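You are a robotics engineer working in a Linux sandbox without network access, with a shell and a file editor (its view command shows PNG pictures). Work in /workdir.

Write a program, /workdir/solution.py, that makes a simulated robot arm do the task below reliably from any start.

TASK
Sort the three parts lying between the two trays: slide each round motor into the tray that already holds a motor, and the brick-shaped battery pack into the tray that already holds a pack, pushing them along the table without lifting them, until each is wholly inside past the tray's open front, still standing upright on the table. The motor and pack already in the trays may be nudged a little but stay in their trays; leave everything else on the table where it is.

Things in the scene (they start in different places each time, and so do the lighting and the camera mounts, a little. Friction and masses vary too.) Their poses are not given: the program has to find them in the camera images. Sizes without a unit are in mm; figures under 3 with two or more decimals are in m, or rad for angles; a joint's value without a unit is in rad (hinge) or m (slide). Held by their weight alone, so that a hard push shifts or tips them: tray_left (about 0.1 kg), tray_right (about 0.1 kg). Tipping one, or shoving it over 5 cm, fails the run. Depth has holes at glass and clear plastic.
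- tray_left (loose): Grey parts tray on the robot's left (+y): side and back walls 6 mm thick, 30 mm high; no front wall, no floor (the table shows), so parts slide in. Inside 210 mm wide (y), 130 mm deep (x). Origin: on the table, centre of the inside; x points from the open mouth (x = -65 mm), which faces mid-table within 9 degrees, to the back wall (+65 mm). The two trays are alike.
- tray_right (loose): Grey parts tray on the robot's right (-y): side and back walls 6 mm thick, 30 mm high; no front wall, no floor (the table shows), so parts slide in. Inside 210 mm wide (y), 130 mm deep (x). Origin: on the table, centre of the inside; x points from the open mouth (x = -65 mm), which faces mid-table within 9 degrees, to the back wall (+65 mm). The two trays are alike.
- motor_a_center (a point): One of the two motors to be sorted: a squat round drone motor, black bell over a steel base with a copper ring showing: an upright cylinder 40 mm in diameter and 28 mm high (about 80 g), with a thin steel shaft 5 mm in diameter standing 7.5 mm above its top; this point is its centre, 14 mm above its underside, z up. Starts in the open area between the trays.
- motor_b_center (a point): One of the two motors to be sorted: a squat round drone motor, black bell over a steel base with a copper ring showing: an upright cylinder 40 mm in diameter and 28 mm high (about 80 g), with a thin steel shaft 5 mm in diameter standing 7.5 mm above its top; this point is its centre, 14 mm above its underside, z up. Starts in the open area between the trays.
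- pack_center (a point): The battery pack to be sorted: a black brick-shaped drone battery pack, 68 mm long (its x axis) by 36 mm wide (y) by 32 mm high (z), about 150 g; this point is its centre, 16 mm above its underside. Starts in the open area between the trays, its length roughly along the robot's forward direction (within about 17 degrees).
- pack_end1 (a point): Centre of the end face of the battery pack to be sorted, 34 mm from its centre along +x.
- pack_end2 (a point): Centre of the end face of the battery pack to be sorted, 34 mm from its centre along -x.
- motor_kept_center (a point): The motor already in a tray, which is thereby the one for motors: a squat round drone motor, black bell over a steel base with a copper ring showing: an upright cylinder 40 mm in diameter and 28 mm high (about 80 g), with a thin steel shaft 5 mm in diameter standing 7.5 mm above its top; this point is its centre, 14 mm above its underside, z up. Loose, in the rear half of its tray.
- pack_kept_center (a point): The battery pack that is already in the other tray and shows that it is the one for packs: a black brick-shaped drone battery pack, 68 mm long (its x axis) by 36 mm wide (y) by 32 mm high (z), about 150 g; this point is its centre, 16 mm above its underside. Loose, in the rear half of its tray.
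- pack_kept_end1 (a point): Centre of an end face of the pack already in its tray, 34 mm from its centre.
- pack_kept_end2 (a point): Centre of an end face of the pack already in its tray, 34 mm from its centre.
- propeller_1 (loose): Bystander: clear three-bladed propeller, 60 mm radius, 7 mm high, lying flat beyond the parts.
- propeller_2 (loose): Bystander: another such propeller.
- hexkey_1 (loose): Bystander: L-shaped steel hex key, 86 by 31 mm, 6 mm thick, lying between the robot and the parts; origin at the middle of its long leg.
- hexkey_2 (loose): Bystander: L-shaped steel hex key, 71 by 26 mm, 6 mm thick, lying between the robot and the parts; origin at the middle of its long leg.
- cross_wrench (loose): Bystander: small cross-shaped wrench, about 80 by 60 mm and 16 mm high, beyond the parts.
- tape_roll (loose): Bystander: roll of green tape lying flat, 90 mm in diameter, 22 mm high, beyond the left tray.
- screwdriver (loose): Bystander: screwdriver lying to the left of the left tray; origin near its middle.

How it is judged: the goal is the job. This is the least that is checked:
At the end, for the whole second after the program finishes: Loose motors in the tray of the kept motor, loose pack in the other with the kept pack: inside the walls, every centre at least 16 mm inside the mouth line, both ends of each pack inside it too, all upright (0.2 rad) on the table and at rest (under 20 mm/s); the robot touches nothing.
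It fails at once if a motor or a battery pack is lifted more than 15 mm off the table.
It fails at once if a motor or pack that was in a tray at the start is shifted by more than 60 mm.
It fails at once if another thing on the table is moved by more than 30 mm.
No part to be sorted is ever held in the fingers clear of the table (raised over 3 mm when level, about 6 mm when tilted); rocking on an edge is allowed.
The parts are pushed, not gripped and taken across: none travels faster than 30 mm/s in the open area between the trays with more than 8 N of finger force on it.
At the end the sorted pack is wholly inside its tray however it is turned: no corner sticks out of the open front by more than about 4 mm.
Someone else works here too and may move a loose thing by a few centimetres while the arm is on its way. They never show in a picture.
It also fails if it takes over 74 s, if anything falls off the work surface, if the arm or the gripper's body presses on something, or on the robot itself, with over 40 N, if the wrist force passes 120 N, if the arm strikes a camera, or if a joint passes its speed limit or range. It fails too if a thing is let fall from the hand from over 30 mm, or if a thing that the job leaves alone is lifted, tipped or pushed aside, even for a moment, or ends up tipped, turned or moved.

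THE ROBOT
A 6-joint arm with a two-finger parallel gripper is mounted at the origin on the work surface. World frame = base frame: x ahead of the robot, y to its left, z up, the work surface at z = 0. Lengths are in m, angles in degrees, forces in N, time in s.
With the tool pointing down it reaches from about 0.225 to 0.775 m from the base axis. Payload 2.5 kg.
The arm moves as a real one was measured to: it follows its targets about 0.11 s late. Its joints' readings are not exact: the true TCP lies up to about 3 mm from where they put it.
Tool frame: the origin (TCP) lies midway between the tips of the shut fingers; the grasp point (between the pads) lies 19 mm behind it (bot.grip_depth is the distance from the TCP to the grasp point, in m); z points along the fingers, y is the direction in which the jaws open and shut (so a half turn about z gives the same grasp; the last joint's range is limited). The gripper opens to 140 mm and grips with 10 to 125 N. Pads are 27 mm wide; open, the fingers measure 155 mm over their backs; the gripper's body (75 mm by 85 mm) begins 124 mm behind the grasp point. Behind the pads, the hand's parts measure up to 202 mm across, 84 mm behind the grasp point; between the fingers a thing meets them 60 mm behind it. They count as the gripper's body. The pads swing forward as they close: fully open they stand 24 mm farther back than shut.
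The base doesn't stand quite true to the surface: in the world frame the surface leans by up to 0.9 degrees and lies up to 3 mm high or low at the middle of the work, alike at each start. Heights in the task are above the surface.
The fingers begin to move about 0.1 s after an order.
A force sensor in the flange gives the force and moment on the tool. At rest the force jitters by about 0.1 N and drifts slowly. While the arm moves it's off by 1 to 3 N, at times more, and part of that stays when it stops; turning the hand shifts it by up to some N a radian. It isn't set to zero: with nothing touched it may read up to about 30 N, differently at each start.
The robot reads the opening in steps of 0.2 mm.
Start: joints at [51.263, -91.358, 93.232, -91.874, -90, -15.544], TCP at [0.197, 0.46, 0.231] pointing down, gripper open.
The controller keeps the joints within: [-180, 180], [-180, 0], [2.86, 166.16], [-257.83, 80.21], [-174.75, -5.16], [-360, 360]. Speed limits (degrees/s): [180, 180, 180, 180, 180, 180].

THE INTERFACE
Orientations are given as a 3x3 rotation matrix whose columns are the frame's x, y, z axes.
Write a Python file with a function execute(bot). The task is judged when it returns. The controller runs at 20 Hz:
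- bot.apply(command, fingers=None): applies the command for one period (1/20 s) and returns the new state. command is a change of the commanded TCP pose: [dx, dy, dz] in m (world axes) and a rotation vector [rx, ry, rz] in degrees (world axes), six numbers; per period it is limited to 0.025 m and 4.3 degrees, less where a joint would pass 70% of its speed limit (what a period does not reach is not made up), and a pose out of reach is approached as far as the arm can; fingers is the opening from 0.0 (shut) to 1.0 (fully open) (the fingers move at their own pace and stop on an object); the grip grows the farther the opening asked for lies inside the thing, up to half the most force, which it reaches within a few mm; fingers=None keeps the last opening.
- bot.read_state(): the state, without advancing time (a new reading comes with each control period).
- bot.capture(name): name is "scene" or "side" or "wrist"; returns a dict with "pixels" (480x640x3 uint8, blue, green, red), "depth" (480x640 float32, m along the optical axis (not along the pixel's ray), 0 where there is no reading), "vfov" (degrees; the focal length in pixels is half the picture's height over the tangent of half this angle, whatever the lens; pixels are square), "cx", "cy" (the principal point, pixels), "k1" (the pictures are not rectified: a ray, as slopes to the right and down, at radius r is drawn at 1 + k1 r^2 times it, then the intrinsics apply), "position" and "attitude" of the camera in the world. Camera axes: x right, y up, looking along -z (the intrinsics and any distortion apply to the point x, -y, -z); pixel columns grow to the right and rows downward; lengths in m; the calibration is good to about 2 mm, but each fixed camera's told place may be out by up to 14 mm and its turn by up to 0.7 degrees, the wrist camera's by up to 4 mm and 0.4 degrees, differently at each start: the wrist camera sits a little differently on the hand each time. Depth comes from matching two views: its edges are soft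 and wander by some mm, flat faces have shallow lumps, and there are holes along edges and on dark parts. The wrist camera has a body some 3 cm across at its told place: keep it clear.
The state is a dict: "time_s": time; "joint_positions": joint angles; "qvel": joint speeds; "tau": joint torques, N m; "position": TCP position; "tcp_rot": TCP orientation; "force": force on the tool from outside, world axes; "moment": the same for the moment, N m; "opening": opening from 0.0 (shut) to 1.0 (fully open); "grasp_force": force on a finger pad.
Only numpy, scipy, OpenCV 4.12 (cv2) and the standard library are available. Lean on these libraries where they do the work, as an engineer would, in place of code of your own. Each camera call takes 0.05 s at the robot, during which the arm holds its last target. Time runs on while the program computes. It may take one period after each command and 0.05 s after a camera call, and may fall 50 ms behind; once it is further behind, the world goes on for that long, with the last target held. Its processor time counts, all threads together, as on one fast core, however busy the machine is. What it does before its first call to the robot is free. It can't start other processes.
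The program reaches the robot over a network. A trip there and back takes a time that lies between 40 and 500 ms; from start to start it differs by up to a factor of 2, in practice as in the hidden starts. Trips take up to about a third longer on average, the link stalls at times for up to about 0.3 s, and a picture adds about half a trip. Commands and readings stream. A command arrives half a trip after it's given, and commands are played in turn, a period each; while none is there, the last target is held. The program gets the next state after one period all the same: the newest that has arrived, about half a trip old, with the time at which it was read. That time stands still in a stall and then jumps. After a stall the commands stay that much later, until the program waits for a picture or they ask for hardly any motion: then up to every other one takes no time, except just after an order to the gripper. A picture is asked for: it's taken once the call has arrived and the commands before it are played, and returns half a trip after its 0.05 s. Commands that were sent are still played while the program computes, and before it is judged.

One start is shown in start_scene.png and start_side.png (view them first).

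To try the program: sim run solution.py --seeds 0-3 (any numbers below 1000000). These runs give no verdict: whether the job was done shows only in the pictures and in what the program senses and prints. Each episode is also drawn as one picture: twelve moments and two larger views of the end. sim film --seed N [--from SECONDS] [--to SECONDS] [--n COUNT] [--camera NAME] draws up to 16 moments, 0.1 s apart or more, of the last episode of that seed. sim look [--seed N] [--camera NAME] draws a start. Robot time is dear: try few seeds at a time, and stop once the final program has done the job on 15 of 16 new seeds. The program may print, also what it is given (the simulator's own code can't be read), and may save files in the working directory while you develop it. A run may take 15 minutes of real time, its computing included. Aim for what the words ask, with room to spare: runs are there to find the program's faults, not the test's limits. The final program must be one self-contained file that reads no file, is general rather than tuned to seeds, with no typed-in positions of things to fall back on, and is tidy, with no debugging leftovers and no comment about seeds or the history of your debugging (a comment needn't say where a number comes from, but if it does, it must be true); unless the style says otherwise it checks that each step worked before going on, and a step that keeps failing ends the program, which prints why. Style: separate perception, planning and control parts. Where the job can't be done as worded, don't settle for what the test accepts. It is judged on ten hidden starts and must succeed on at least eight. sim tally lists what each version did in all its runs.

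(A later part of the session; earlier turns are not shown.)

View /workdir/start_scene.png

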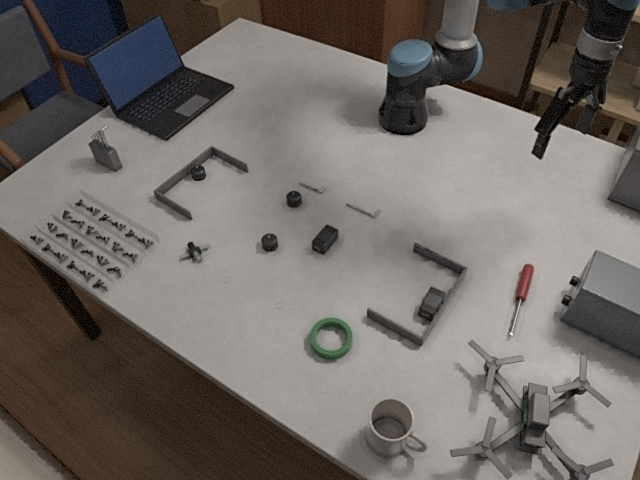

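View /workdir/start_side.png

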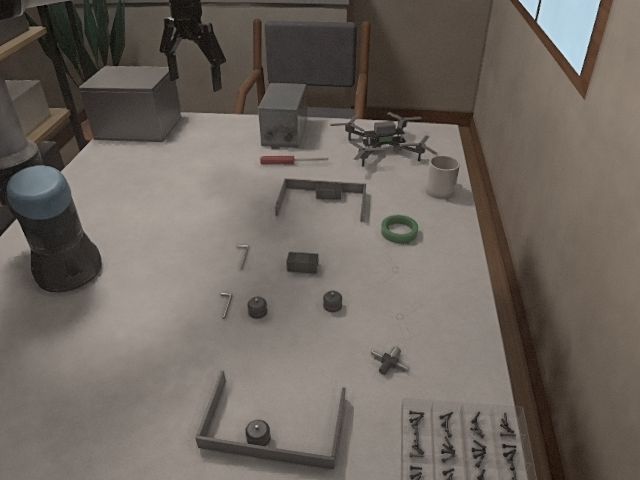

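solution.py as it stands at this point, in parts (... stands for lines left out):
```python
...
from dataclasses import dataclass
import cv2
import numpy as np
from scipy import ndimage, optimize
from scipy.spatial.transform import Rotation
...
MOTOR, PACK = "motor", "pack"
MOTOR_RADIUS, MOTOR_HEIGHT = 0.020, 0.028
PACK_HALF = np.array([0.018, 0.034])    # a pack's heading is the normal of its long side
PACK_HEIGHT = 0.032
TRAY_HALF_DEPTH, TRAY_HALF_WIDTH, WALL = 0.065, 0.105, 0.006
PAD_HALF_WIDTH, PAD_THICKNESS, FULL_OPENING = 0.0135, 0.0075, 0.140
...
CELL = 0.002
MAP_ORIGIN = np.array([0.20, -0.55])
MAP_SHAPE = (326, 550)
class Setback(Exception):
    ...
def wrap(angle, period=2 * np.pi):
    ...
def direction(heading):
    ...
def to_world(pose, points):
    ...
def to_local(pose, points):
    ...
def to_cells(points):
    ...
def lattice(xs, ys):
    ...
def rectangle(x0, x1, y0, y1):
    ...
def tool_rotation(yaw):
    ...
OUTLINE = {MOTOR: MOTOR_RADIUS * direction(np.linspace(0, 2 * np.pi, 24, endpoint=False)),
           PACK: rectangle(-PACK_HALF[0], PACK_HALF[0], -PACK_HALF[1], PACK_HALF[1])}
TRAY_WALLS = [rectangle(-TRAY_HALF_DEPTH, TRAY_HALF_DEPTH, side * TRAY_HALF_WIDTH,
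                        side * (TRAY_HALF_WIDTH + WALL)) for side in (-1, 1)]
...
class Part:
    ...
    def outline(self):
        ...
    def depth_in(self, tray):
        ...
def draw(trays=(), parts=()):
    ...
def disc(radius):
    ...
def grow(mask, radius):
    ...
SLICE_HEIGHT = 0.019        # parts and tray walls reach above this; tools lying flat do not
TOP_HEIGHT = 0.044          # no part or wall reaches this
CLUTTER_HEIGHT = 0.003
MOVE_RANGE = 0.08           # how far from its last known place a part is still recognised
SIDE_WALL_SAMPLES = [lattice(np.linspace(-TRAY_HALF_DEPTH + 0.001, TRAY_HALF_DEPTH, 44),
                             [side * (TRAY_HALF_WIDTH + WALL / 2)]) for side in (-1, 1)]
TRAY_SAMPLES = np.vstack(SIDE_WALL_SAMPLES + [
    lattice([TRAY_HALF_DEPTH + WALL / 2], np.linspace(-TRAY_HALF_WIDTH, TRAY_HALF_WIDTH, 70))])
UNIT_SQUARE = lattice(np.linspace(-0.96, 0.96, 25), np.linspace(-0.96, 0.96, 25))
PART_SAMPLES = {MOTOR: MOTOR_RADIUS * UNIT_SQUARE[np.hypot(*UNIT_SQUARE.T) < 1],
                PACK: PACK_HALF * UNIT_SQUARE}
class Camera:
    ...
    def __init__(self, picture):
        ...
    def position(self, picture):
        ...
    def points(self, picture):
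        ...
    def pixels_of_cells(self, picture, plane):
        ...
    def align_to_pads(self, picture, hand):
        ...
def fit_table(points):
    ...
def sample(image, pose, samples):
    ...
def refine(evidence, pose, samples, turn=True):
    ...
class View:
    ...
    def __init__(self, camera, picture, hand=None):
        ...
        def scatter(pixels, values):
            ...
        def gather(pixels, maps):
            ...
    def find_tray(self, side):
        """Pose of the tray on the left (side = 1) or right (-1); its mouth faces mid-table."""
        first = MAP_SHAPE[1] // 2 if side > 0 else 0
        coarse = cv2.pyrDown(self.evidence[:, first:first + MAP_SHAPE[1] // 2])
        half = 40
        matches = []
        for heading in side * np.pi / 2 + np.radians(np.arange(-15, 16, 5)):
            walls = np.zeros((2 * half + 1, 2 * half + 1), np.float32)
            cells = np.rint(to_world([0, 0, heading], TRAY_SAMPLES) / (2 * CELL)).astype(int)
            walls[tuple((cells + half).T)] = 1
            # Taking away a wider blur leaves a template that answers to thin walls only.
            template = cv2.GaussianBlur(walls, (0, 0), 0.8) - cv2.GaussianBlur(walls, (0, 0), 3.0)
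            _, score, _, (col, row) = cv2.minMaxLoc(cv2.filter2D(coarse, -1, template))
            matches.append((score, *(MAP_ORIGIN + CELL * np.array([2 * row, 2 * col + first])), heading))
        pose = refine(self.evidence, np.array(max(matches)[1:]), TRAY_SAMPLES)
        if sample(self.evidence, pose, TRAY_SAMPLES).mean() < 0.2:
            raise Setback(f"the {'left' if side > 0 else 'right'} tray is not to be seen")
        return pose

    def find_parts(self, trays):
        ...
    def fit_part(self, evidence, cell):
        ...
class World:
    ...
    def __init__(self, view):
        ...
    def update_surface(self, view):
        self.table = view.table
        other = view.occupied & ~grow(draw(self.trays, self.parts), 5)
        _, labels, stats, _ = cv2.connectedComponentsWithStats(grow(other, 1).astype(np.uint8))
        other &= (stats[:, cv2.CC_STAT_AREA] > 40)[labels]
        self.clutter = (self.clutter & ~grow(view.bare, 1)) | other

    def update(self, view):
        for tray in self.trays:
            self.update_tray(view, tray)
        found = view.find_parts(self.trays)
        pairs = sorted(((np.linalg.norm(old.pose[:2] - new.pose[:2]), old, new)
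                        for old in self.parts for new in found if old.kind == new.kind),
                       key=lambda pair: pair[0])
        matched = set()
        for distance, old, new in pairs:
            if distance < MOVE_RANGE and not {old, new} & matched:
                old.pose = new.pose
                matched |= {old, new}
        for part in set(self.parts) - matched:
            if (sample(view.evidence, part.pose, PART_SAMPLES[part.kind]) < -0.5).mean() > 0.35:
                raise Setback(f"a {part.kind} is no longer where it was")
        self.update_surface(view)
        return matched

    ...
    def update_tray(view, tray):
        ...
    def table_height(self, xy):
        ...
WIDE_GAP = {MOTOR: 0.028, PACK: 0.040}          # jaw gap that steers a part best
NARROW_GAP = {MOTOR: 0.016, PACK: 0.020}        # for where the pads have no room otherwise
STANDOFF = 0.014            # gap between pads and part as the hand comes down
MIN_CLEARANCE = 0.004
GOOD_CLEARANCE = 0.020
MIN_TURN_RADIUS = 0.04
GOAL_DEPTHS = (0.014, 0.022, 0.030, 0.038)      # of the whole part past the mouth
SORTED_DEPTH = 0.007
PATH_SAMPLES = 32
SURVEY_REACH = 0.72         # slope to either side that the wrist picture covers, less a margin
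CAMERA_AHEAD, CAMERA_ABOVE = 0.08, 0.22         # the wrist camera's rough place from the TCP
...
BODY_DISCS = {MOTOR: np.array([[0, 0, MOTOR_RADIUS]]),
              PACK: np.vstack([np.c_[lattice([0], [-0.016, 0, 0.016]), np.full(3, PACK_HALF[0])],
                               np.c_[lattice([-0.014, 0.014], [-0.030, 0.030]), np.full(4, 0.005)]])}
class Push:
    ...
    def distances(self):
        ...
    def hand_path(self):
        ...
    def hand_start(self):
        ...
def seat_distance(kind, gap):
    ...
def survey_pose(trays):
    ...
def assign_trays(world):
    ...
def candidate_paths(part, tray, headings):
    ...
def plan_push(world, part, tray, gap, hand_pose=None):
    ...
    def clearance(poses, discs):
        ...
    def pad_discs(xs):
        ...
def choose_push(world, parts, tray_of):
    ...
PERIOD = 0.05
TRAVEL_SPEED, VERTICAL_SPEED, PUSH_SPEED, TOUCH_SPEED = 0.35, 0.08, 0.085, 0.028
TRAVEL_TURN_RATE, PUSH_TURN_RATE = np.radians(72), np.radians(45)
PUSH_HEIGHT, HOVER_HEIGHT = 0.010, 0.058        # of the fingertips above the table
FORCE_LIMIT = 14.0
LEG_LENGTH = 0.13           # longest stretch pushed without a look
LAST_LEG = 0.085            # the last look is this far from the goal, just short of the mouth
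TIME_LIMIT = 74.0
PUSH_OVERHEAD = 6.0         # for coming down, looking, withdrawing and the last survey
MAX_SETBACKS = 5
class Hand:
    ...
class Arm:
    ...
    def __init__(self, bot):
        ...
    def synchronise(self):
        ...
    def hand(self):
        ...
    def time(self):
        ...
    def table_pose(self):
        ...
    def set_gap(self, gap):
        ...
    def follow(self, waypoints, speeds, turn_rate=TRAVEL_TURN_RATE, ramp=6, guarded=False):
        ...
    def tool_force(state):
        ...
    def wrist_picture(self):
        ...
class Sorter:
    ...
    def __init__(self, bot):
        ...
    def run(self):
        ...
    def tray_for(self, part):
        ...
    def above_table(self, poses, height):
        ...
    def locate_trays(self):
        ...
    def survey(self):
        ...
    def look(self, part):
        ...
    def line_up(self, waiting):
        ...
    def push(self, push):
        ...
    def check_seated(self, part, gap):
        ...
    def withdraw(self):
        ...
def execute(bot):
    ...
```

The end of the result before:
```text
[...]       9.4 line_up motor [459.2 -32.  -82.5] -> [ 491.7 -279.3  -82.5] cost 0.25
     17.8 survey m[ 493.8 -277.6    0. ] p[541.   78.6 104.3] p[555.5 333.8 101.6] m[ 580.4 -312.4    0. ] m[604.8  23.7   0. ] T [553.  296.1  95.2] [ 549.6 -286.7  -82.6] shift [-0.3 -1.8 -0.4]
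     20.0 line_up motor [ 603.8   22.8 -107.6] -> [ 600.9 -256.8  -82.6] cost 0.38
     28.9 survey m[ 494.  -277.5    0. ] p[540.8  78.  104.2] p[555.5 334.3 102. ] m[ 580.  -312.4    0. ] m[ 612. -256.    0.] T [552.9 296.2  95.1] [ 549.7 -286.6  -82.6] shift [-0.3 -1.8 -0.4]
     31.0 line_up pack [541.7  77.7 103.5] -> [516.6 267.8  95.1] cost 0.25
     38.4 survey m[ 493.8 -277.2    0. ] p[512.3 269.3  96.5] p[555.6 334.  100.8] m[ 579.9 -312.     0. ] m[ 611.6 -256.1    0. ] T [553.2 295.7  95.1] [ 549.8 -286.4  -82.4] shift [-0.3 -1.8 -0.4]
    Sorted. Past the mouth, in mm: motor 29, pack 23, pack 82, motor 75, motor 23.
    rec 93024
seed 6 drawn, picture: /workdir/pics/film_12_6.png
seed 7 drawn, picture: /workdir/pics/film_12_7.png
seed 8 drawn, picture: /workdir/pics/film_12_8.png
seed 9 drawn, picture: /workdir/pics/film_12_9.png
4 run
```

```bash
cd /workdir; sim film --seed 6 --from 27 --to 33.5 --n 12 --camera wrist; awk 'length>105{print FILENAME": "FNR": "length}' solution.py; sed -n 1,35p solution.py; sed -n '/^# -* planning/,$p' solution.py
```

```text
picture: /workdir/pics/part_0_6.png
solution.py: 345: 106
solution.py: 395: 106
"""Sort two motors and a battery pack into their trays by pushing them along the table.

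The hand points down with its jaws partly open and pushes with the edges of its two pads: a motor
sits in the notch between them, a pack lies with its long side against both. Nothing is gripped.
The wrist camera looks ahead of the pads, and each push is checked and replanned on the way.

Units are m, s and rad. A pose is (x, y, heading) on the table.
"""
from dataclasses import dataclass

import cv2
import numpy as np
from scipy import ndimage, optimize
from scipy.spatial.transform import Rotation

# ------------------------------------------------------------------------------------ geometry

MOTOR, PACK = "motor", "pack"
MOTOR_RADIUS, MOTOR_HEIGHT = 0.020, 0.028
PACK_HALF = np.array([0.018, 0.034])    # a pack's heading is the normal of its long side
PACK_HEIGHT = 0.032
TRAY_HALF_DEPTH, TRAY_HALF_WIDTH, WALL = 0.065, 0.105, 0.006
PAD_HALF_WIDTH, PAD_THICKNESS, FULL_OPENING = 0.0135, 0.0075, 0.140

# Top-down maps cover the arm's reach ahead of it; rows run along x, columns along y.
CELL = 0.002
MAP_ORIGIN = np.array([0.20, -0.55])
MAP_SHAPE = (326, 550)


class Setback(Exception):
    """A step did not work; the job goes on from a fresh survey."""


def wrap(angle, period=2 * np.pi):
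# ------------------------------------------------------------------------------------ planning

WIDE_GAP = {MOTOR: 0.028, PACK: 0.040}          # jaw gap that steers a part best
NARROW_GAP = {MOTOR: 0.016, PACK: 0.020}        # for where the pads have no room otherwise
STANDOFF = 0.014            # gap between pads and part as the hand comes down
MIN_CLEARANCE = 0.004
GOOD_CLEARANCE = 0.020
MIN_TURN_RADIUS = 0.04
GOAL_DEPTHS = (0.014, 0.022, 0.030, 0.038)      # of the whole part past the mouth
SORTED_DEPTH = 0.007
PATH_SAMPLES = 32
SURVEY_REACH = 0.72         # slope to either side that the wrist picture covers, less a margin
CAMERA_AHEAD, CAMERA_ABOVE = 0.08, 0.22         # the wrist camera's rough place from the TCP

# Footprints as discs (x, y, radius) about the part's centre.
BODY_DISCS = {MOTOR: np.array([[0, 0, MOTOR_RADIUS]]),
              PACK: np.vstack([np.c_[lattice([0], [-0.016, 0, 0.016]), np.full(3, PACK_HALF[0])],
                               np.c_[lattice([-0.014, 0.014], [-0.030, 0.030]), np.full(4, 0.005)]])}


@dataclass
class Push:
    part: Part
    path: np.ndarray        # poses of the part's centre, heading the way it is pushed
    gap: float
    seat: np.ndarray        # the part's centre as seen from the TCP (ahead, to the left)
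    cost: float

    def distances(self):
        return np.r_[0, np.cumsum(np.linalg.norm(np.diff(self.path[:, :2], axis=0), axis=1))]

    def hand_path(self):
        return np.c_[to_world(self.path, [-self.seat])[:, 0], self.path[:, 2]]

    def hand_start(self):
        return np.r_[to_world(self.hand_path()[0], [[-STANDOFF, 0]])[0], self.path[0, 2]]


def seat_distance(kind, gap):
    """How far ahead of the TCP a part's centre lies while it rests against both pads."""
    return PAD_HALF_WIDTH + (np.sqrt(MOTOR_RADIUS ** 2 - gap ** 2 / 4) if kind == MOTOR else PACK_HALF[0])


def survey_pose(trays):
    """TCP place, above the table, from which the wrist camera sees both trays at yaw 0."""
    walls = np.vstack([to_world(tray, TRAY_SAMPLES) for tray in trays])
    low, high = walls.min(axis=0), walls.max(axis=0)
    middle = (low + high) / 2
    camera_height = (high[1] - low[1]) / 2 / SURVEY_REACH + TOP_HEIGHT
    return np.array([middle[0] - CAMERA_AHEAD, middle[1], camera_height - CAMERA_ABOVE])


def assign_trays(world):
    """Index of the tray for each kind of part, going by what lies deepest in each tray."""
    kept = [max(world.parts, key=lambda part: part.depth_in(tray)) for tray in world.trays]
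    if (kept[0].kind == kept[1].kind
            or any(part.depth_in(tray) < 0 for part, tray in zip(kept, world.trays))):
        raise Setback("the trays do not hold one kind of part each")
    return {part.kind: index for index, part in enumerate(kept)}


def candidate_paths(part, tray, headings):
    """Cubic curves from the part, leaving at each heading, to many places in the tray.

    Returns the poses (paths, samples, 3) and each path's depth past the mouth.
    """
    start = to_local(tray, part.pose[:2])
    specs = []
    for leave in wrap(np.asarray(headings) - tray[2]):
        straight = np.clip(leave, -0.5, 0.5)
        for arrive in (straight, -0.3, 0.0, 0.3):
            extent = -to_world([0, 0, arrive], OUTLINE[part.kind])[:, 0].min()
            for depth in GOAL_DEPTHS:
                x = depth + extent - TRAY_HALF_DEPTH
                if x < start[0] + 0.004:
                    continue
                ys = start[1] + (x - start[0]) * np.tan(straight) + 0.010 * np.arange(-40, 41)
                room = TRAY_HALF_WIDTH - OUTLINE[part.kind][:, 1].max() - MIN_CLEARANCE
                specs += [(leave, arrive, x, y, depth) for y in ys[abs(ys) < room]]
    if not specs:
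        return np.zeros((0, PATH_SAMPLES, 3)), np.zeros(0)
    leave, arrive, x, y, depth = np.array(specs).T
    end = np.c_[x, y]
    handle = np.linalg.norm(end - start, axis=1, keepdims=True) / 3
    controls = np.stack([np.broadcast_to(start, end.shape), start + handle * direction(leave),
                         end - handle * direction(arrive), end], axis=1)
    t = np.linspace(0, 1, PATH_SAMPLES)[:, None]
    xy = np.hstack([(1 - t) ** 3, 3 * t * (1 - t) ** 2, 3 * t * t * (1 - t), t ** 3]) @ controls
    tangent = np.hstack([(1 - t) ** 2, 2 * t * (1 - t), t * t]) @ np.diff(controls, axis=1)
    heading = np.arctan2(tangent[..., 1], tangent[..., 0]) + tray[2]
    return np.dstack([to_world(tray, xy.reshape(-1, 2)).reshape(xy.shape), heading]), depth


def plan_push(world, part, tray, gap, hand_pose=None):
    """The best clear push of a part into a tray, or None.

    With hand_pose the push goes on from there, the part being against the pads already.
    """
    seat = np.array([seat_distance(part.kind, gap), 0.0])
    if hand_pose is not None:
        headings, seat = [hand_pose[2]], to_local(hand_pose, part.pose[:2])
    elif part.kind == MOTOR:
        headings = tray[2] + np.radians([0, -12, 12, -25, 25, -40, 40, -58, 58, -78, 78])
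    else:
        headings = [tray[2] + wrap(part.pose[2] - tray[2], np.pi)]
    paths, depths = candidate_paths(part, tray, headings)

    steps = np.linalg.norm(np.diff(paths[..., :2], axis=1), axis=2)
    turns = abs(np.diff(paths[..., 2], axis=1))
    gentle = (turns * MIN_TURN_RADIUS <= steps).all(axis=1)
    paths, depths, steps, turns = paths[gentle], depths[gentle], steps[gentle], turns[gentle]
    if not len(paths):
        return None

    others = [other for other in world.parts if other is not part]
    free = ~(world.clutter | (draw(world.trays, others) > 0))
    distance = CELL * cv2.distanceTransform(free.astype(np.uint8), cv2.DIST_L2, cv2.DIST_MASK_PRECISE)

    def clearance(poses, discs):
        cells = to_cells(to_world(poses, discs[:, :2])).astype(np.float32).reshape(len(poses), -1, 2)
        room = cv2.remap(distance, cells[..., 1], cells[..., 0], cv2.INTER_LINEAR)
        return (room.reshape(*poses.shape[:2], -1) - discs[:, 2]).min(axis=2)

    def pad_discs(xs):
        ys = np.array([-1, 1]) * (gap + PAD_THICKNESS) / 2
        return np.c_[lattice(xs, ys) - seat, np.full(2 * len(xs), 0.005)]

    body = clearance(paths, BODY_DISCS[part.kind])
    pads = clearance(paths, pad_discs([-0.010, 0.008]))
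    if hand_pose is None:
        pads[:, :1] = clearance(paths[:, :1], pad_discs(np.linspace(-0.010 - STANDOFF, 0.010, 5)))
    # What starts closer to something than the margin may go, as long as it comes no closer.
    pad_margin = MIN_CLEARANCE if hand_pose is None else np.minimum(MIN_CLEARANCE, pads[:, 0] - 0.001)
    clear = ((body.min(axis=1) > np.minimum(MIN_CLEARANCE, body[:, 0] - 0.001))
             & (pads.min(axis=1) > pad_margin))
    if not clear.any():
        return None

    crowding = np.clip(1 - np.minimum(body, pads) / GOOD_CLEARANCE, 0, None) ** 2
    cost = (crowding.max(axis=1) + 2 * crowding.mean(axis=1)
            + steps.sum(axis=1) + 0.1 * turns.sum(axis=1) + 0.1 * abs(paths[:, -1, 2] - tray[2])
            + 0.4 * np.clip(1 - depths / 0.032, 0, None) ** 2)
    best = np.where(clear, cost, np.inf).argmin()
    return Push(part, paths[best], gap, seat, cost[best])


def choose_push(world, parts, tray_of):
    """The easiest push among the parts that are still to be sorted."""
    for gaps in (WIDE_GAP, NARROW_GAP):
        pushes = [plan_push(world, part, world.trays[tray_of[part.kind]], gaps[part.kind])
                  for part in parts]
        if any(pushes):
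            return min(filter(None, pushes), key=lambda push: push.cost)
    raise Setback("no part has a clear way to its tray")


# ------------------------------------------------------------------------------------- control

PERIOD = 0.05
TRAVEL_SPEED, VERTICAL_SPEED, PUSH_SPEED, TOUCH_SPEED = 0.35, 0.08, 0.085, 0.028
TRAVEL_TURN_RATE, PUSH_TURN_RATE = np.radians(72), np.radians(45)
PUSH_HEIGHT, HOVER_HEIGHT = 0.010, 0.058        # of the fingertips above the table
FORCE_LIMIT = 14.0
LEG_LENGTH = 0.13           # longest stretch pushed without a look
LAST_LEG = 0.085            # the last look is this far from the goal, just short of the mouth
TIME_LIMIT = 74.0
PUSH_OVERHEAD = 6.0         # for coming down, looking, withdrawing and the last survey
MAX_SETBACKS = 5


@dataclass
class Hand:
    position: np.ndarray
    rotation: np.ndarray
    gap: float


class Arm:
    """Streams smooth motions of the downward-pointing tool; its pose is (x, y, z, yaw)."""

    def __init__(self, bot):
        self.bot = bot
        self.opening = None
        self.synchronise()

    def synchronise(self):
        hand = self.hand()
        self.pose = np.r_[hand.position, np.arctan2(hand.rotation[1, 0], hand.rotation[0, 0])]

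    def hand(self):
        state = self.bot.read_state()
        return Hand(np.asarray(state["position"]), np.asarray(state["tcp_rot"]),
                    state["opening"] * FULL_OPENING)

    def time(self):
        return self.bot.read_state()["time_s"]

    def table_pose(self):
        return self.pose[[0, 1, 3]]

    def set_gap(self, gap):
        self.opening = gap / FULL_OPENING

    def follow(self, waypoints, speeds, turn_rate=TRAVEL_TURN_RATE, ramp=6, guarded=False):
        """Move through the waypoints, taking `ramp` periods to start, corner and stop."""
        path = np.vstack([self.pose, waypoints])
        legs = np.diff(path, axis=0)
        times = np.r_[0, np.cumsum(np.maximum(np.linalg.norm(legs[:, :3], axis=1) / speeds,
                                              abs(legs[:, 3]) / turn_rate) + 1e-6)]
        ticks = np.arange(1 - ramp, times[-1] / PERIOD + ramp) * PERIOD
        targets = np.column_stack([np.convolve(np.interp(ticks, times, axis), np.ones(ramp) / ramp,
                                               mode="valid") for axis in path.T])
        resting_force = self.tool_force(self.bot.read_state())
        for target in targets[1:]:
            step = target - self.pose
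            state = self.bot.apply([*step[:3], 0.0, 0.0, np.degrees(step[3])], self.opening)
            self.pose = target
            if guarded and np.linalg.norm(self.tool_force(state) - resting_force) > FORCE_LIMIT:
                raise Setback("the fingers ran into something")

    @staticmethod
    def tool_force(state):
        return np.asarray(state["force"]) @ np.asarray(state["tcp_rot"])

    def wrist_picture(self):
        """A picture taken at rest, and the hand's state in it."""
        for _ in range(3):
            for _ in range(4):
                self.bot.apply(np.zeros(6), self.opening)
            picture, hand = self.bot.capture("wrist"), self.hand()
            turn = Rotation.from_matrix(hand.rotation.T @ tool_rotation(self.pose[3])).magnitude()
            if np.linalg.norm(hand.position - self.pose[:3]) < 0.002 and turn < 0.02:
                return picture, hand
        self.synchronise()
        raise Setback("the arm did not reach its target")


class Sorter:
    """Survey, push one part, and survey again, until all parts are seen to be in their trays."""

    def __init__(self, bot):
        self.bot = bot
        self.arm = Arm(bot)
        self.camera = None
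        self.trays = None
        self.tray_of = None
        self.world = None

    def run(self):
        setbacks = 0
        while setbacks < MAX_SETBACKS:
            try:
                self.survey()
                waiting = [part for part in self.world.parts
                           if part.depth_in(self.tray_for(part)) < SORTED_DEPTH]
                if not waiting:
                    depths = ", ".join(f"{part.kind} {1000 * part.depth_in(self.tray_for(part)):.0f}"
                                       for part in self.world.parts)
                    return f"Sorted. Past the mouth, in mm: {depths}."
                push = self.line_up(waiting)
                if self.arm.time() + PUSH_OVERHEAD + push.distances()[-1] / PUSH_SPEED > TIME_LIMIT:
                    return f"Stopped: no time left for the {len(waiting)} unsorted part(s)."
                self.push(push)
            except Setback as setback:
                setbacks += 1
                print(f"{self.arm.time():.1f} s: {setback}")
            self.withdraw()
        return f"Stopped after {setbacks} setbacks."

    def tray_for(self, part):
        return self.world.trays[self.tray_of[part.kind]]

    def above_table(self, poses, height):
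        poses = np.atleast_2d(poses)
        return np.c_[poses[:, :2], self.world.table_height(poses[:, :2]) + height, poses[:, 2]]

    def locate_trays(self):
        """Rough tray poses from whichever fixed camera shows them."""
        for name in ("scene", "side"):
            picture = self.bot.capture(name)
            try:
                view = View(Camera(picture), picture)
                return [view.find_tray(side) for side in (1, -1)]
            except Setback as setback:
                print(f"{name} camera: {setback}")
        raise Setback("neither fixed camera shows both trays")

    def survey(self):
        """See the whole job from above. After a failed survey the fixed cameras pick a new spot."""
        trays, self.trays = self.trays or self.locate_trays(), None
        self.arm.set_gap(WIDE_GAP[MOTOR])
        self.arm.follow([[*survey_pose(trays), 0.0]], TRAVEL_SPEED, ramp=8)
        picture, hand = self.arm.wrist_picture()
        if self.camera is None:
            camera = Camera(picture)
            camera.align_to_pads(picture, hand)
            self.camera = camera
        self.world = World(View(self.camera, picture, hand))
        self.tray_of = self.tray_of or assign_trays(self.world)
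        self.trays = self.world.trays

    def look(self, part):
        """Update the world from where the hand is; the given part has to be in view."""
        picture, hand = self.arm.wrist_picture()
        if part not in self.world.update(View(self.camera, picture, hand)):
            raise Setback(f"lost sight of the {part.kind}")

    def line_up(self, waiting):
        """Hover behind a part until a look confirms the place for coming down."""
        push = choose_push(self.world, waiting, self.tray_of)
        for _ in range(4):
            self.arm.set_gap(push.gap)
            self.arm.follow(self.above_table(push.hand_start(), HOVER_HEIGHT), TRAVEL_SPEED, ramp=8)
            self.look(push.part)
            confirmed = plan_push(self.world, push.part, self.tray_for(push.part), push.gap)
            if confirmed and np.linalg.norm(confirmed.hand_start()[:2] - self.arm.pose[:2]) < 0.025:
                return confirmed
            push = confirmed or choose_push(self.world, waiting, self.tray_of)
        raise Setback("could not line up behind a part")

    def push(self, push):
        """Come down behind the part and push it in, stopping on the way to look and replan."""
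        part, start = push.part, push.hand_start()
        self.arm.follow(np.vstack([self.above_table(start, HOVER_HEIGHT),
                                   self.above_table(start, PUSH_HEIGHT)]),
                        VERTICAL_SPEED, ramp=4, guarded=True)
        touching = False
        while True:
            path, along = push.hand_path(), push.distances()
            to_last_look = along[-1] - LAST_LEG
            final = to_last_look < 0.03
            length = along[-1] if final else to_last_look / np.ceil(to_last_look / LEG_LENGTH)
            count = abs(along - length).argmin() + 1
            speeds = np.where(touching | (along[:count] > 0.008), PUSH_SPEED, TOUCH_SPEED)
            self.arm.follow(self.above_table(path[:count], PUSH_HEIGHT), speeds, PUSH_TURN_RATE,
                            guarded=True)
            if final:
                return
            touching = True
            part.pose = push.path[count - 1].copy()
            self.look(part)
            self.check_seated(part, push.gap)
            push = plan_push(self.world, part, self.tray_for(part), push.gap, self.arm.table_pose())
            if push is None:
                raise Setback(f"the {part.kind} has no clear way on")

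    def check_seated(self, part, gap):
        hand = self.arm.table_pose()
        ahead, aside = to_local(hand, part.pose[:2])
        askew = abs(wrap(part.pose[2] - hand[2], np.pi)) if part.kind == PACK else 0.0
        if abs(ahead - seat_distance(part.kind, gap)) > 0.008 or abs(aside) > 0.4 * gap or askew > 0.2:
            raise Setback(f"the {part.kind} is not against both pads")

    def withdraw(self):
        """If the hand is down, back off from the part and rise above the walls."""
        pose = self.arm.table_pose()
        if self.world is None or self.arm.pose[2] > self.above_table(pose, HOVER_HEIGHT - 0.005)[0, 2]:
            return
        back = self.arm.pose + [*(-0.006 * direction(pose[2])), 0.002, 0.0]
        up = self.above_table(back[[0, 1, 3]], HOVER_HEIGHT)
        self.arm.follow(np.vstack([back, up]), np.array([TOUCH_SPEED, 2 * VERTICAL_SPEED]), ramp=3)


def execute(bot):
    cv2.setNumThreads(1)
    print(Sorter(bot).run())
```

View /workdir/pics/part_0_6.png

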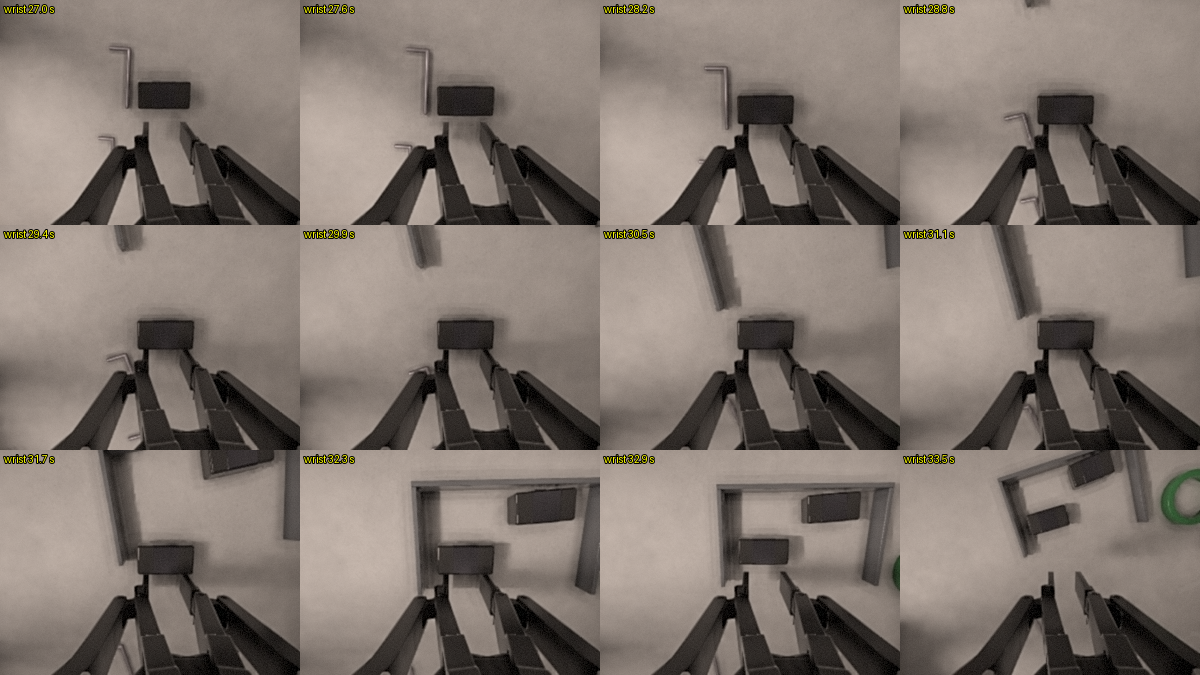

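```bash
cd /workdir; python3 - <<'E'
s=open('solution.py').read()
s=s.replace('''                specs += [(leave, arrive, x, y, depth) for y in ys[abs(ys) < room]]
''','''                specs += [(leave, lead, arrive, x, y, depth)
                          for y in ys[abs(ys) < room] for lead in LEAD_INS]
''')
s=s.replace("leave, arrive, x, y, depth = np","leave, lead, arrive, x, y, depth = np")
s=s.replace('''    handle = np.linalg.norm(end - start, axis=1, keepdims=True) / 3
    controls = np.stack([np.broadcast_to(start, end.shape), start + handle * direction(leave),
                         end - handle * direction(arrive), end], axis=1)
''','''    span = np.linalg.norm(end - start, axis=1, keepdims=True)
    controls = np.stack([np.broadcast_to(start, end.shape),
                         start + span * lead[:, None] * direction(leave),
                         end - span / 3 * direction(arrive), end], axis=1)
''')
s=s.replace("PATH_SAMPLES = 32\n","LEAD_INS = (0.33, 0.16)     # a curve's first handle as a share of its span; shorter turns sooner\nPATH_SAMPLES = 32\n")
s=s.replace('''    return PAD_HALF_WIDTH + (np.sqrt(MOTOR_RADIUS ** 2 - gap ** 2 / 4) if kind == MOTOR else PACK_HALF[0])
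''','''    if kind == MOTOR:
        return PAD_HALF_WIDTH + np.sqrt(MOTOR_RADIUS ** 2 - gap ** 2 / 4)
    return PAD_HALF_WIDTH + PACK_HALF[0]
''')
s=s.replace('''            matches.append((score, *(MAP_ORIGIN + CELL * np.array([2 * row, 2 * col + first])), heading))
''','''            centre = MAP_ORIGIN + CELL * np.array([2 * row, 2 * col + first])
            matches.append((score, *centre, heading))
''')
s=s.replace('''    def update(self, view):
''','''    def update(self, view):
        """Take in a close-up view and return the parts that were seen in it."""
''')
s=s.replace("    crowding = np.clip","    # Prefer paths that keep their distance, are short and straight, and end square and deep.\n    crowding = np.clip")
open('solution.py','w').write(s)
E
awk 'length>105{print FNR": "$0}' solution.py; python3 stress.py 0 & python3 stress.py 1; wait; sim run solution.py --seeds 100-103
```

```text
347:         if all((abs(sample(view.evidence, tray, wall)) > 0.3).mean() > 0.3 for wall in SIDE_WALL_SAMPLES):
stuck 2 of 250 clear [ 9.31487274 11.73779094 15.3180131  21.07925224] depth [14. 14. 22. 30.] t 0.23451507899999768
stuck 3 of 250 clear [ 6.39777756 11.32880487 15.68253727 21.1681118 ] depth [14. 14. 22. 30.] t 0.28443126899999527
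seed 100: ran (36.45 s, 1.32 s of it while the program computed)
  peaks (forces smoothed over 0.04 s; joint_speed as a share of its limit): {'wrist_N': 2.46, 'joint_speed': 0.45}
  printed:
    Sorted. Past the mouth, in mm: motor 28, motor 83, pack 21, pack 80, motor 28.
seed 101: ran (35.95 s, 1.43 s of it while the program computed)
  peaks (forces smoothed over 0.04 s; joint_speed as a share of its limit): {'wrist_N': 2.21, 'joint_speed': 0.43}
  printed:
    Sorted. Past the mouth, in mm: motor 21, motor 78, motor 27, pack 89, pack 30.
seed 102: ran (44.68 s, 2.22 s of it while the program computed)
  peaks (forces smoothed over 0.04 s; joint_speed as a share of its limit): {'wrist_N': 2.57, 'joint_speed': 0.43}; upsets: ['motor_a was moved 26 mm at 4.2 s']
  printed:
    5.2 s: a motor is no longer where it was
    Sorted. Past the mouth, in mm: motor 29, pack 28, pack 83, motor 29, motor 87.
seed 103: ran (40.23 s, 1.54 s of it while the program computed)
  peaks (forces smoothed over 0.04 s; joint_speed as a share of its limit): {'wrist_N': 1.47, 'joint_speed': 0.46}; upsets: ['motor_a was moved 18 mm at 4.1 s']
  printed:
    Sorted. Past the mouth, in mm: motor 30, pack 29, motor 86, pack 78, motor 28.
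seed 100 drawn, picture: /workdir/pics/film_16_100.png
seed 101 drawn, picture: /workdir/pics/film_16_101.png
seed 102 drawn, picture: /workdir/pics/film_16_102.png
seed 103 drawn, picture: /workdir/pics/film_16_103.png
4 run
```

```bash
cd /workdir; sim run solution.py --seeds 104-109 | grep -v drawn
```

```text
seed 104: ran (38.19 s, 1.91 s of it while the program computed)
  peaks (forces smoothed over 0.04 s; joint_speed as a share of its limit): {'wrist_N': 1.31, 'joint_speed': 0.44}
  printed:
    Sorted. Past the mouth, in mm: motor 29, pack 87, pack 29, motor 81, motor 30.
seed 105: ran (40.38 s, 1.45 s of it while the program computed)
  peaks (forces smoothed over 0.04 s; joint_speed as a share of its limit): {'wrist_N': 1.32, 'joint_speed': 0.45}; upsets: ['motor_a was moved 29 mm at 4.3 s']
  printed:
    Sorted. Past the mouth, in mm: pack 78, pack 20, motor 29, motor 85, motor 27.
seed 106: ran (39.28 s, 1.75 s of it while the program computed)
  peaks (forces smoothed over 0.04 s; joint_speed as a share of its limit): {'wrist_N': 3.06, 'joint_speed': 0.46}
  printed:
    Sorted. Past the mouth, in mm: pack 31, motor 28, motor 83, motor 27, pack 81.
seed 107: ran (38.27 s, 1.69 s of it while the program computed)
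  peaks (forces smoothed over 0.04 s; joint_speed as a share of its limit): {'wrist_N': 1.32, 'joint_speed': 0.44}
  printed:
    Sorted. Past the mouth, in mm: motor 22, pack 79, motor 75, motor 28, pack 30.
seed 108: ran (36.52 s, 1.04 s of it while the program computed)
  peaks (forces smoothed over 0.04 s; joint_speed as a share of its limit): {'wrist_N': 2.59, 'joint_speed': 0.41}; upsets: ['motor_a was moved 27 mm at 3.6 s']
  printed:
    Sorted. Past the mouth, in mm: pack 79, motor 29, pack 29, motor 84, motor 29.
seed 109: ran (38.73 s, 0.99 s of it while the program computed)
  peaks (forces smoothed over 0.04 s; joint_speed as a share of its limit): {'wrist_N': 1.33, 'joint_speed': 0.44}
  printed:
    Sorted. Past the mouth, in mm: pack 87, motor 26, motor 80, pack 31, motor 27.
6 run
```

```bash
cd /workdir; sim run solution.py --seeds 110-115 | grep -v drawn; python3 - <<'E'
import cv2,glob,numpy as np
ims=[]
for s in range(100,116):
    im=cv2.imread(glob.glob('pics/film_*_%d.png'%s)[0])[675:,:600][:290]; im=cv2.convertScaleAbs(im,alpha=1.4); cv2.putText(im,str(s),(270,30),0,.8,(0,0,255),2); ims.append(im)
ims+= [ims[0]*0]*2
cv2.imwrite('v.png',np.vstack([np.hstack(ims[i:i+3]) for i in range(0,18,3)]))
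E
sim tally
```

View /workdir/v.png

```text
seed 110: ran (38.16 s, 1.57 s of it while the program computed)
  peaks (forces smoothed over 0.04 s; joint_speed as a share of its limit): {'wrist_N': 1.39, 'joint_speed': 0.43}
  printed:
    Sorted. Past the mouth, in mm: motor 32, pack 24, motor 74, pack 83, motor 30.
seed 111: ran (41.43 s, 1.57 s of it while the program computed)
  peaks (forces smoothed over 0.04 s; joint_speed as a share of its limit): {'wrist_N': 2.73, 'joint_speed': 0.47}
  printed:
    Sorted. Past the mouth, in mm: motor 28, pack 79, pack 22, motor 75, motor 29.
seed 112: ran (42.68 s, 1.52 s of it while the program computed)
  peaks (forces smoothed over 0.04 s; joint_speed as a share of its limit): {'wrist_N': 1.32, 'joint_speed': 0.46}
  printed:
    Sorted. Past the mouth, in mm: motor 27, pack 29, motor 83, pack 87, motor 26.
seed 113: ran (39.03 s, 1.47 s of it while the program computed)
  peaks (forces smoothed over 0.04 s; joint_speed as a share of its limit): {'wrist_N': 1.3, 'joint_speed': 0.47}
  printed:
    Sorted. Past the mouth, in mm: motor 28, pack 30, pack 80, motor 81, motor 26.
seed 114: ran (36.02 s, 1.21 s of it while the program computed)
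  peaks (forces smoothed over 0.04 s; joint_speed as a share of its limit): {'wrist_N': 1.3, 'joint_speed': 0.42}
  printed:
    Sorted. Past the mouth, in mm: motor 30, pack 78, pack 21, motor 86, motor 29.
seed 115: ran (38.05 s, 1.02 s of it while the program computed)
  peaks (forces smoothed over 0.04 s; joint_speed as a share of its limit): {'wrist_N': 2.66, 'joint_speed': 0.46}
  printed:
    Sorted. Past the mouth, in mm: motor 28, pack 32, motor 77, pack 86, motor 29.
6 run
version 1, probe.py: 2 runs, on seeds 0-1; peak wrist force 3 N, highest fall 0 mm, largest shift of a thing to be left alone 0 mm
version 2, dev.py: 2 runs, on seeds 0-1; peak wrist force 1 N, highest fall 0 mm, largest shift of a thing to be left alone 0 mm
version 3, dev.py: 4 runs, on seeds 2-5; peak wrist force 3 N, highest fall 0 mm, largest shift of a thing to be left alone 0 mm
version 4, dev.py: 4 runs, on seeds 6-9; peak wrist force 3 N, highest fall 0 mm, largest shift of a thing to be left alone 0 mm
version 5, solution.py as it stands: 16 runs, on seeds 100-115; peak wrist force 3 N, highest fall 0 mm, largest shift of a thing to be left alone 0 mm
```

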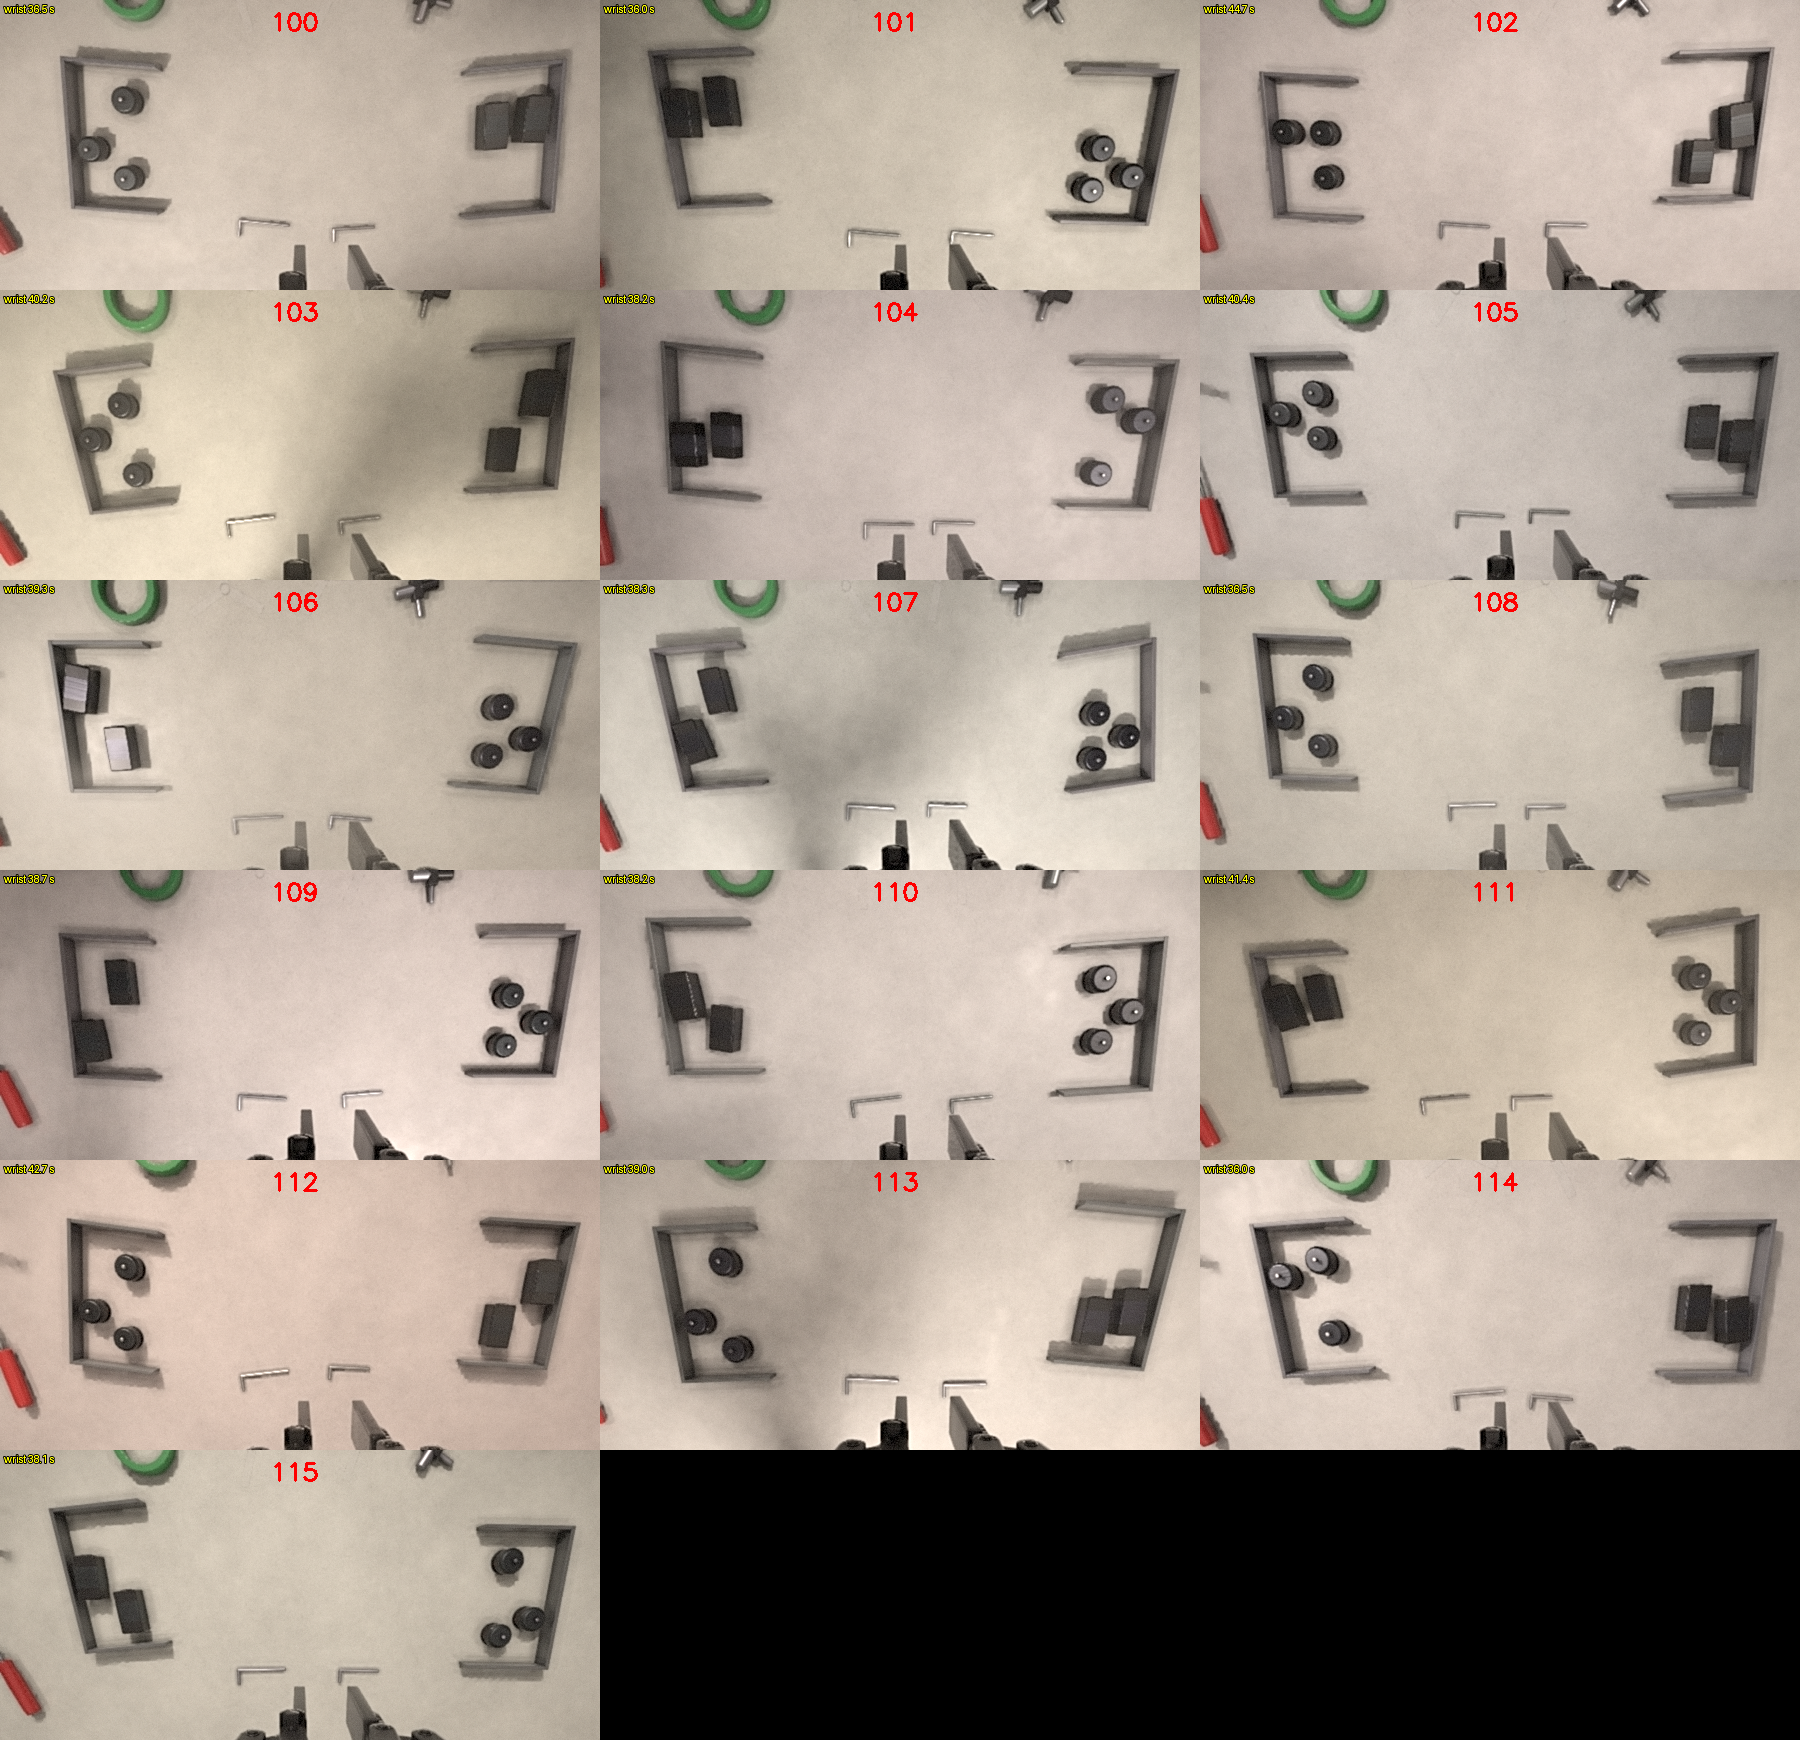

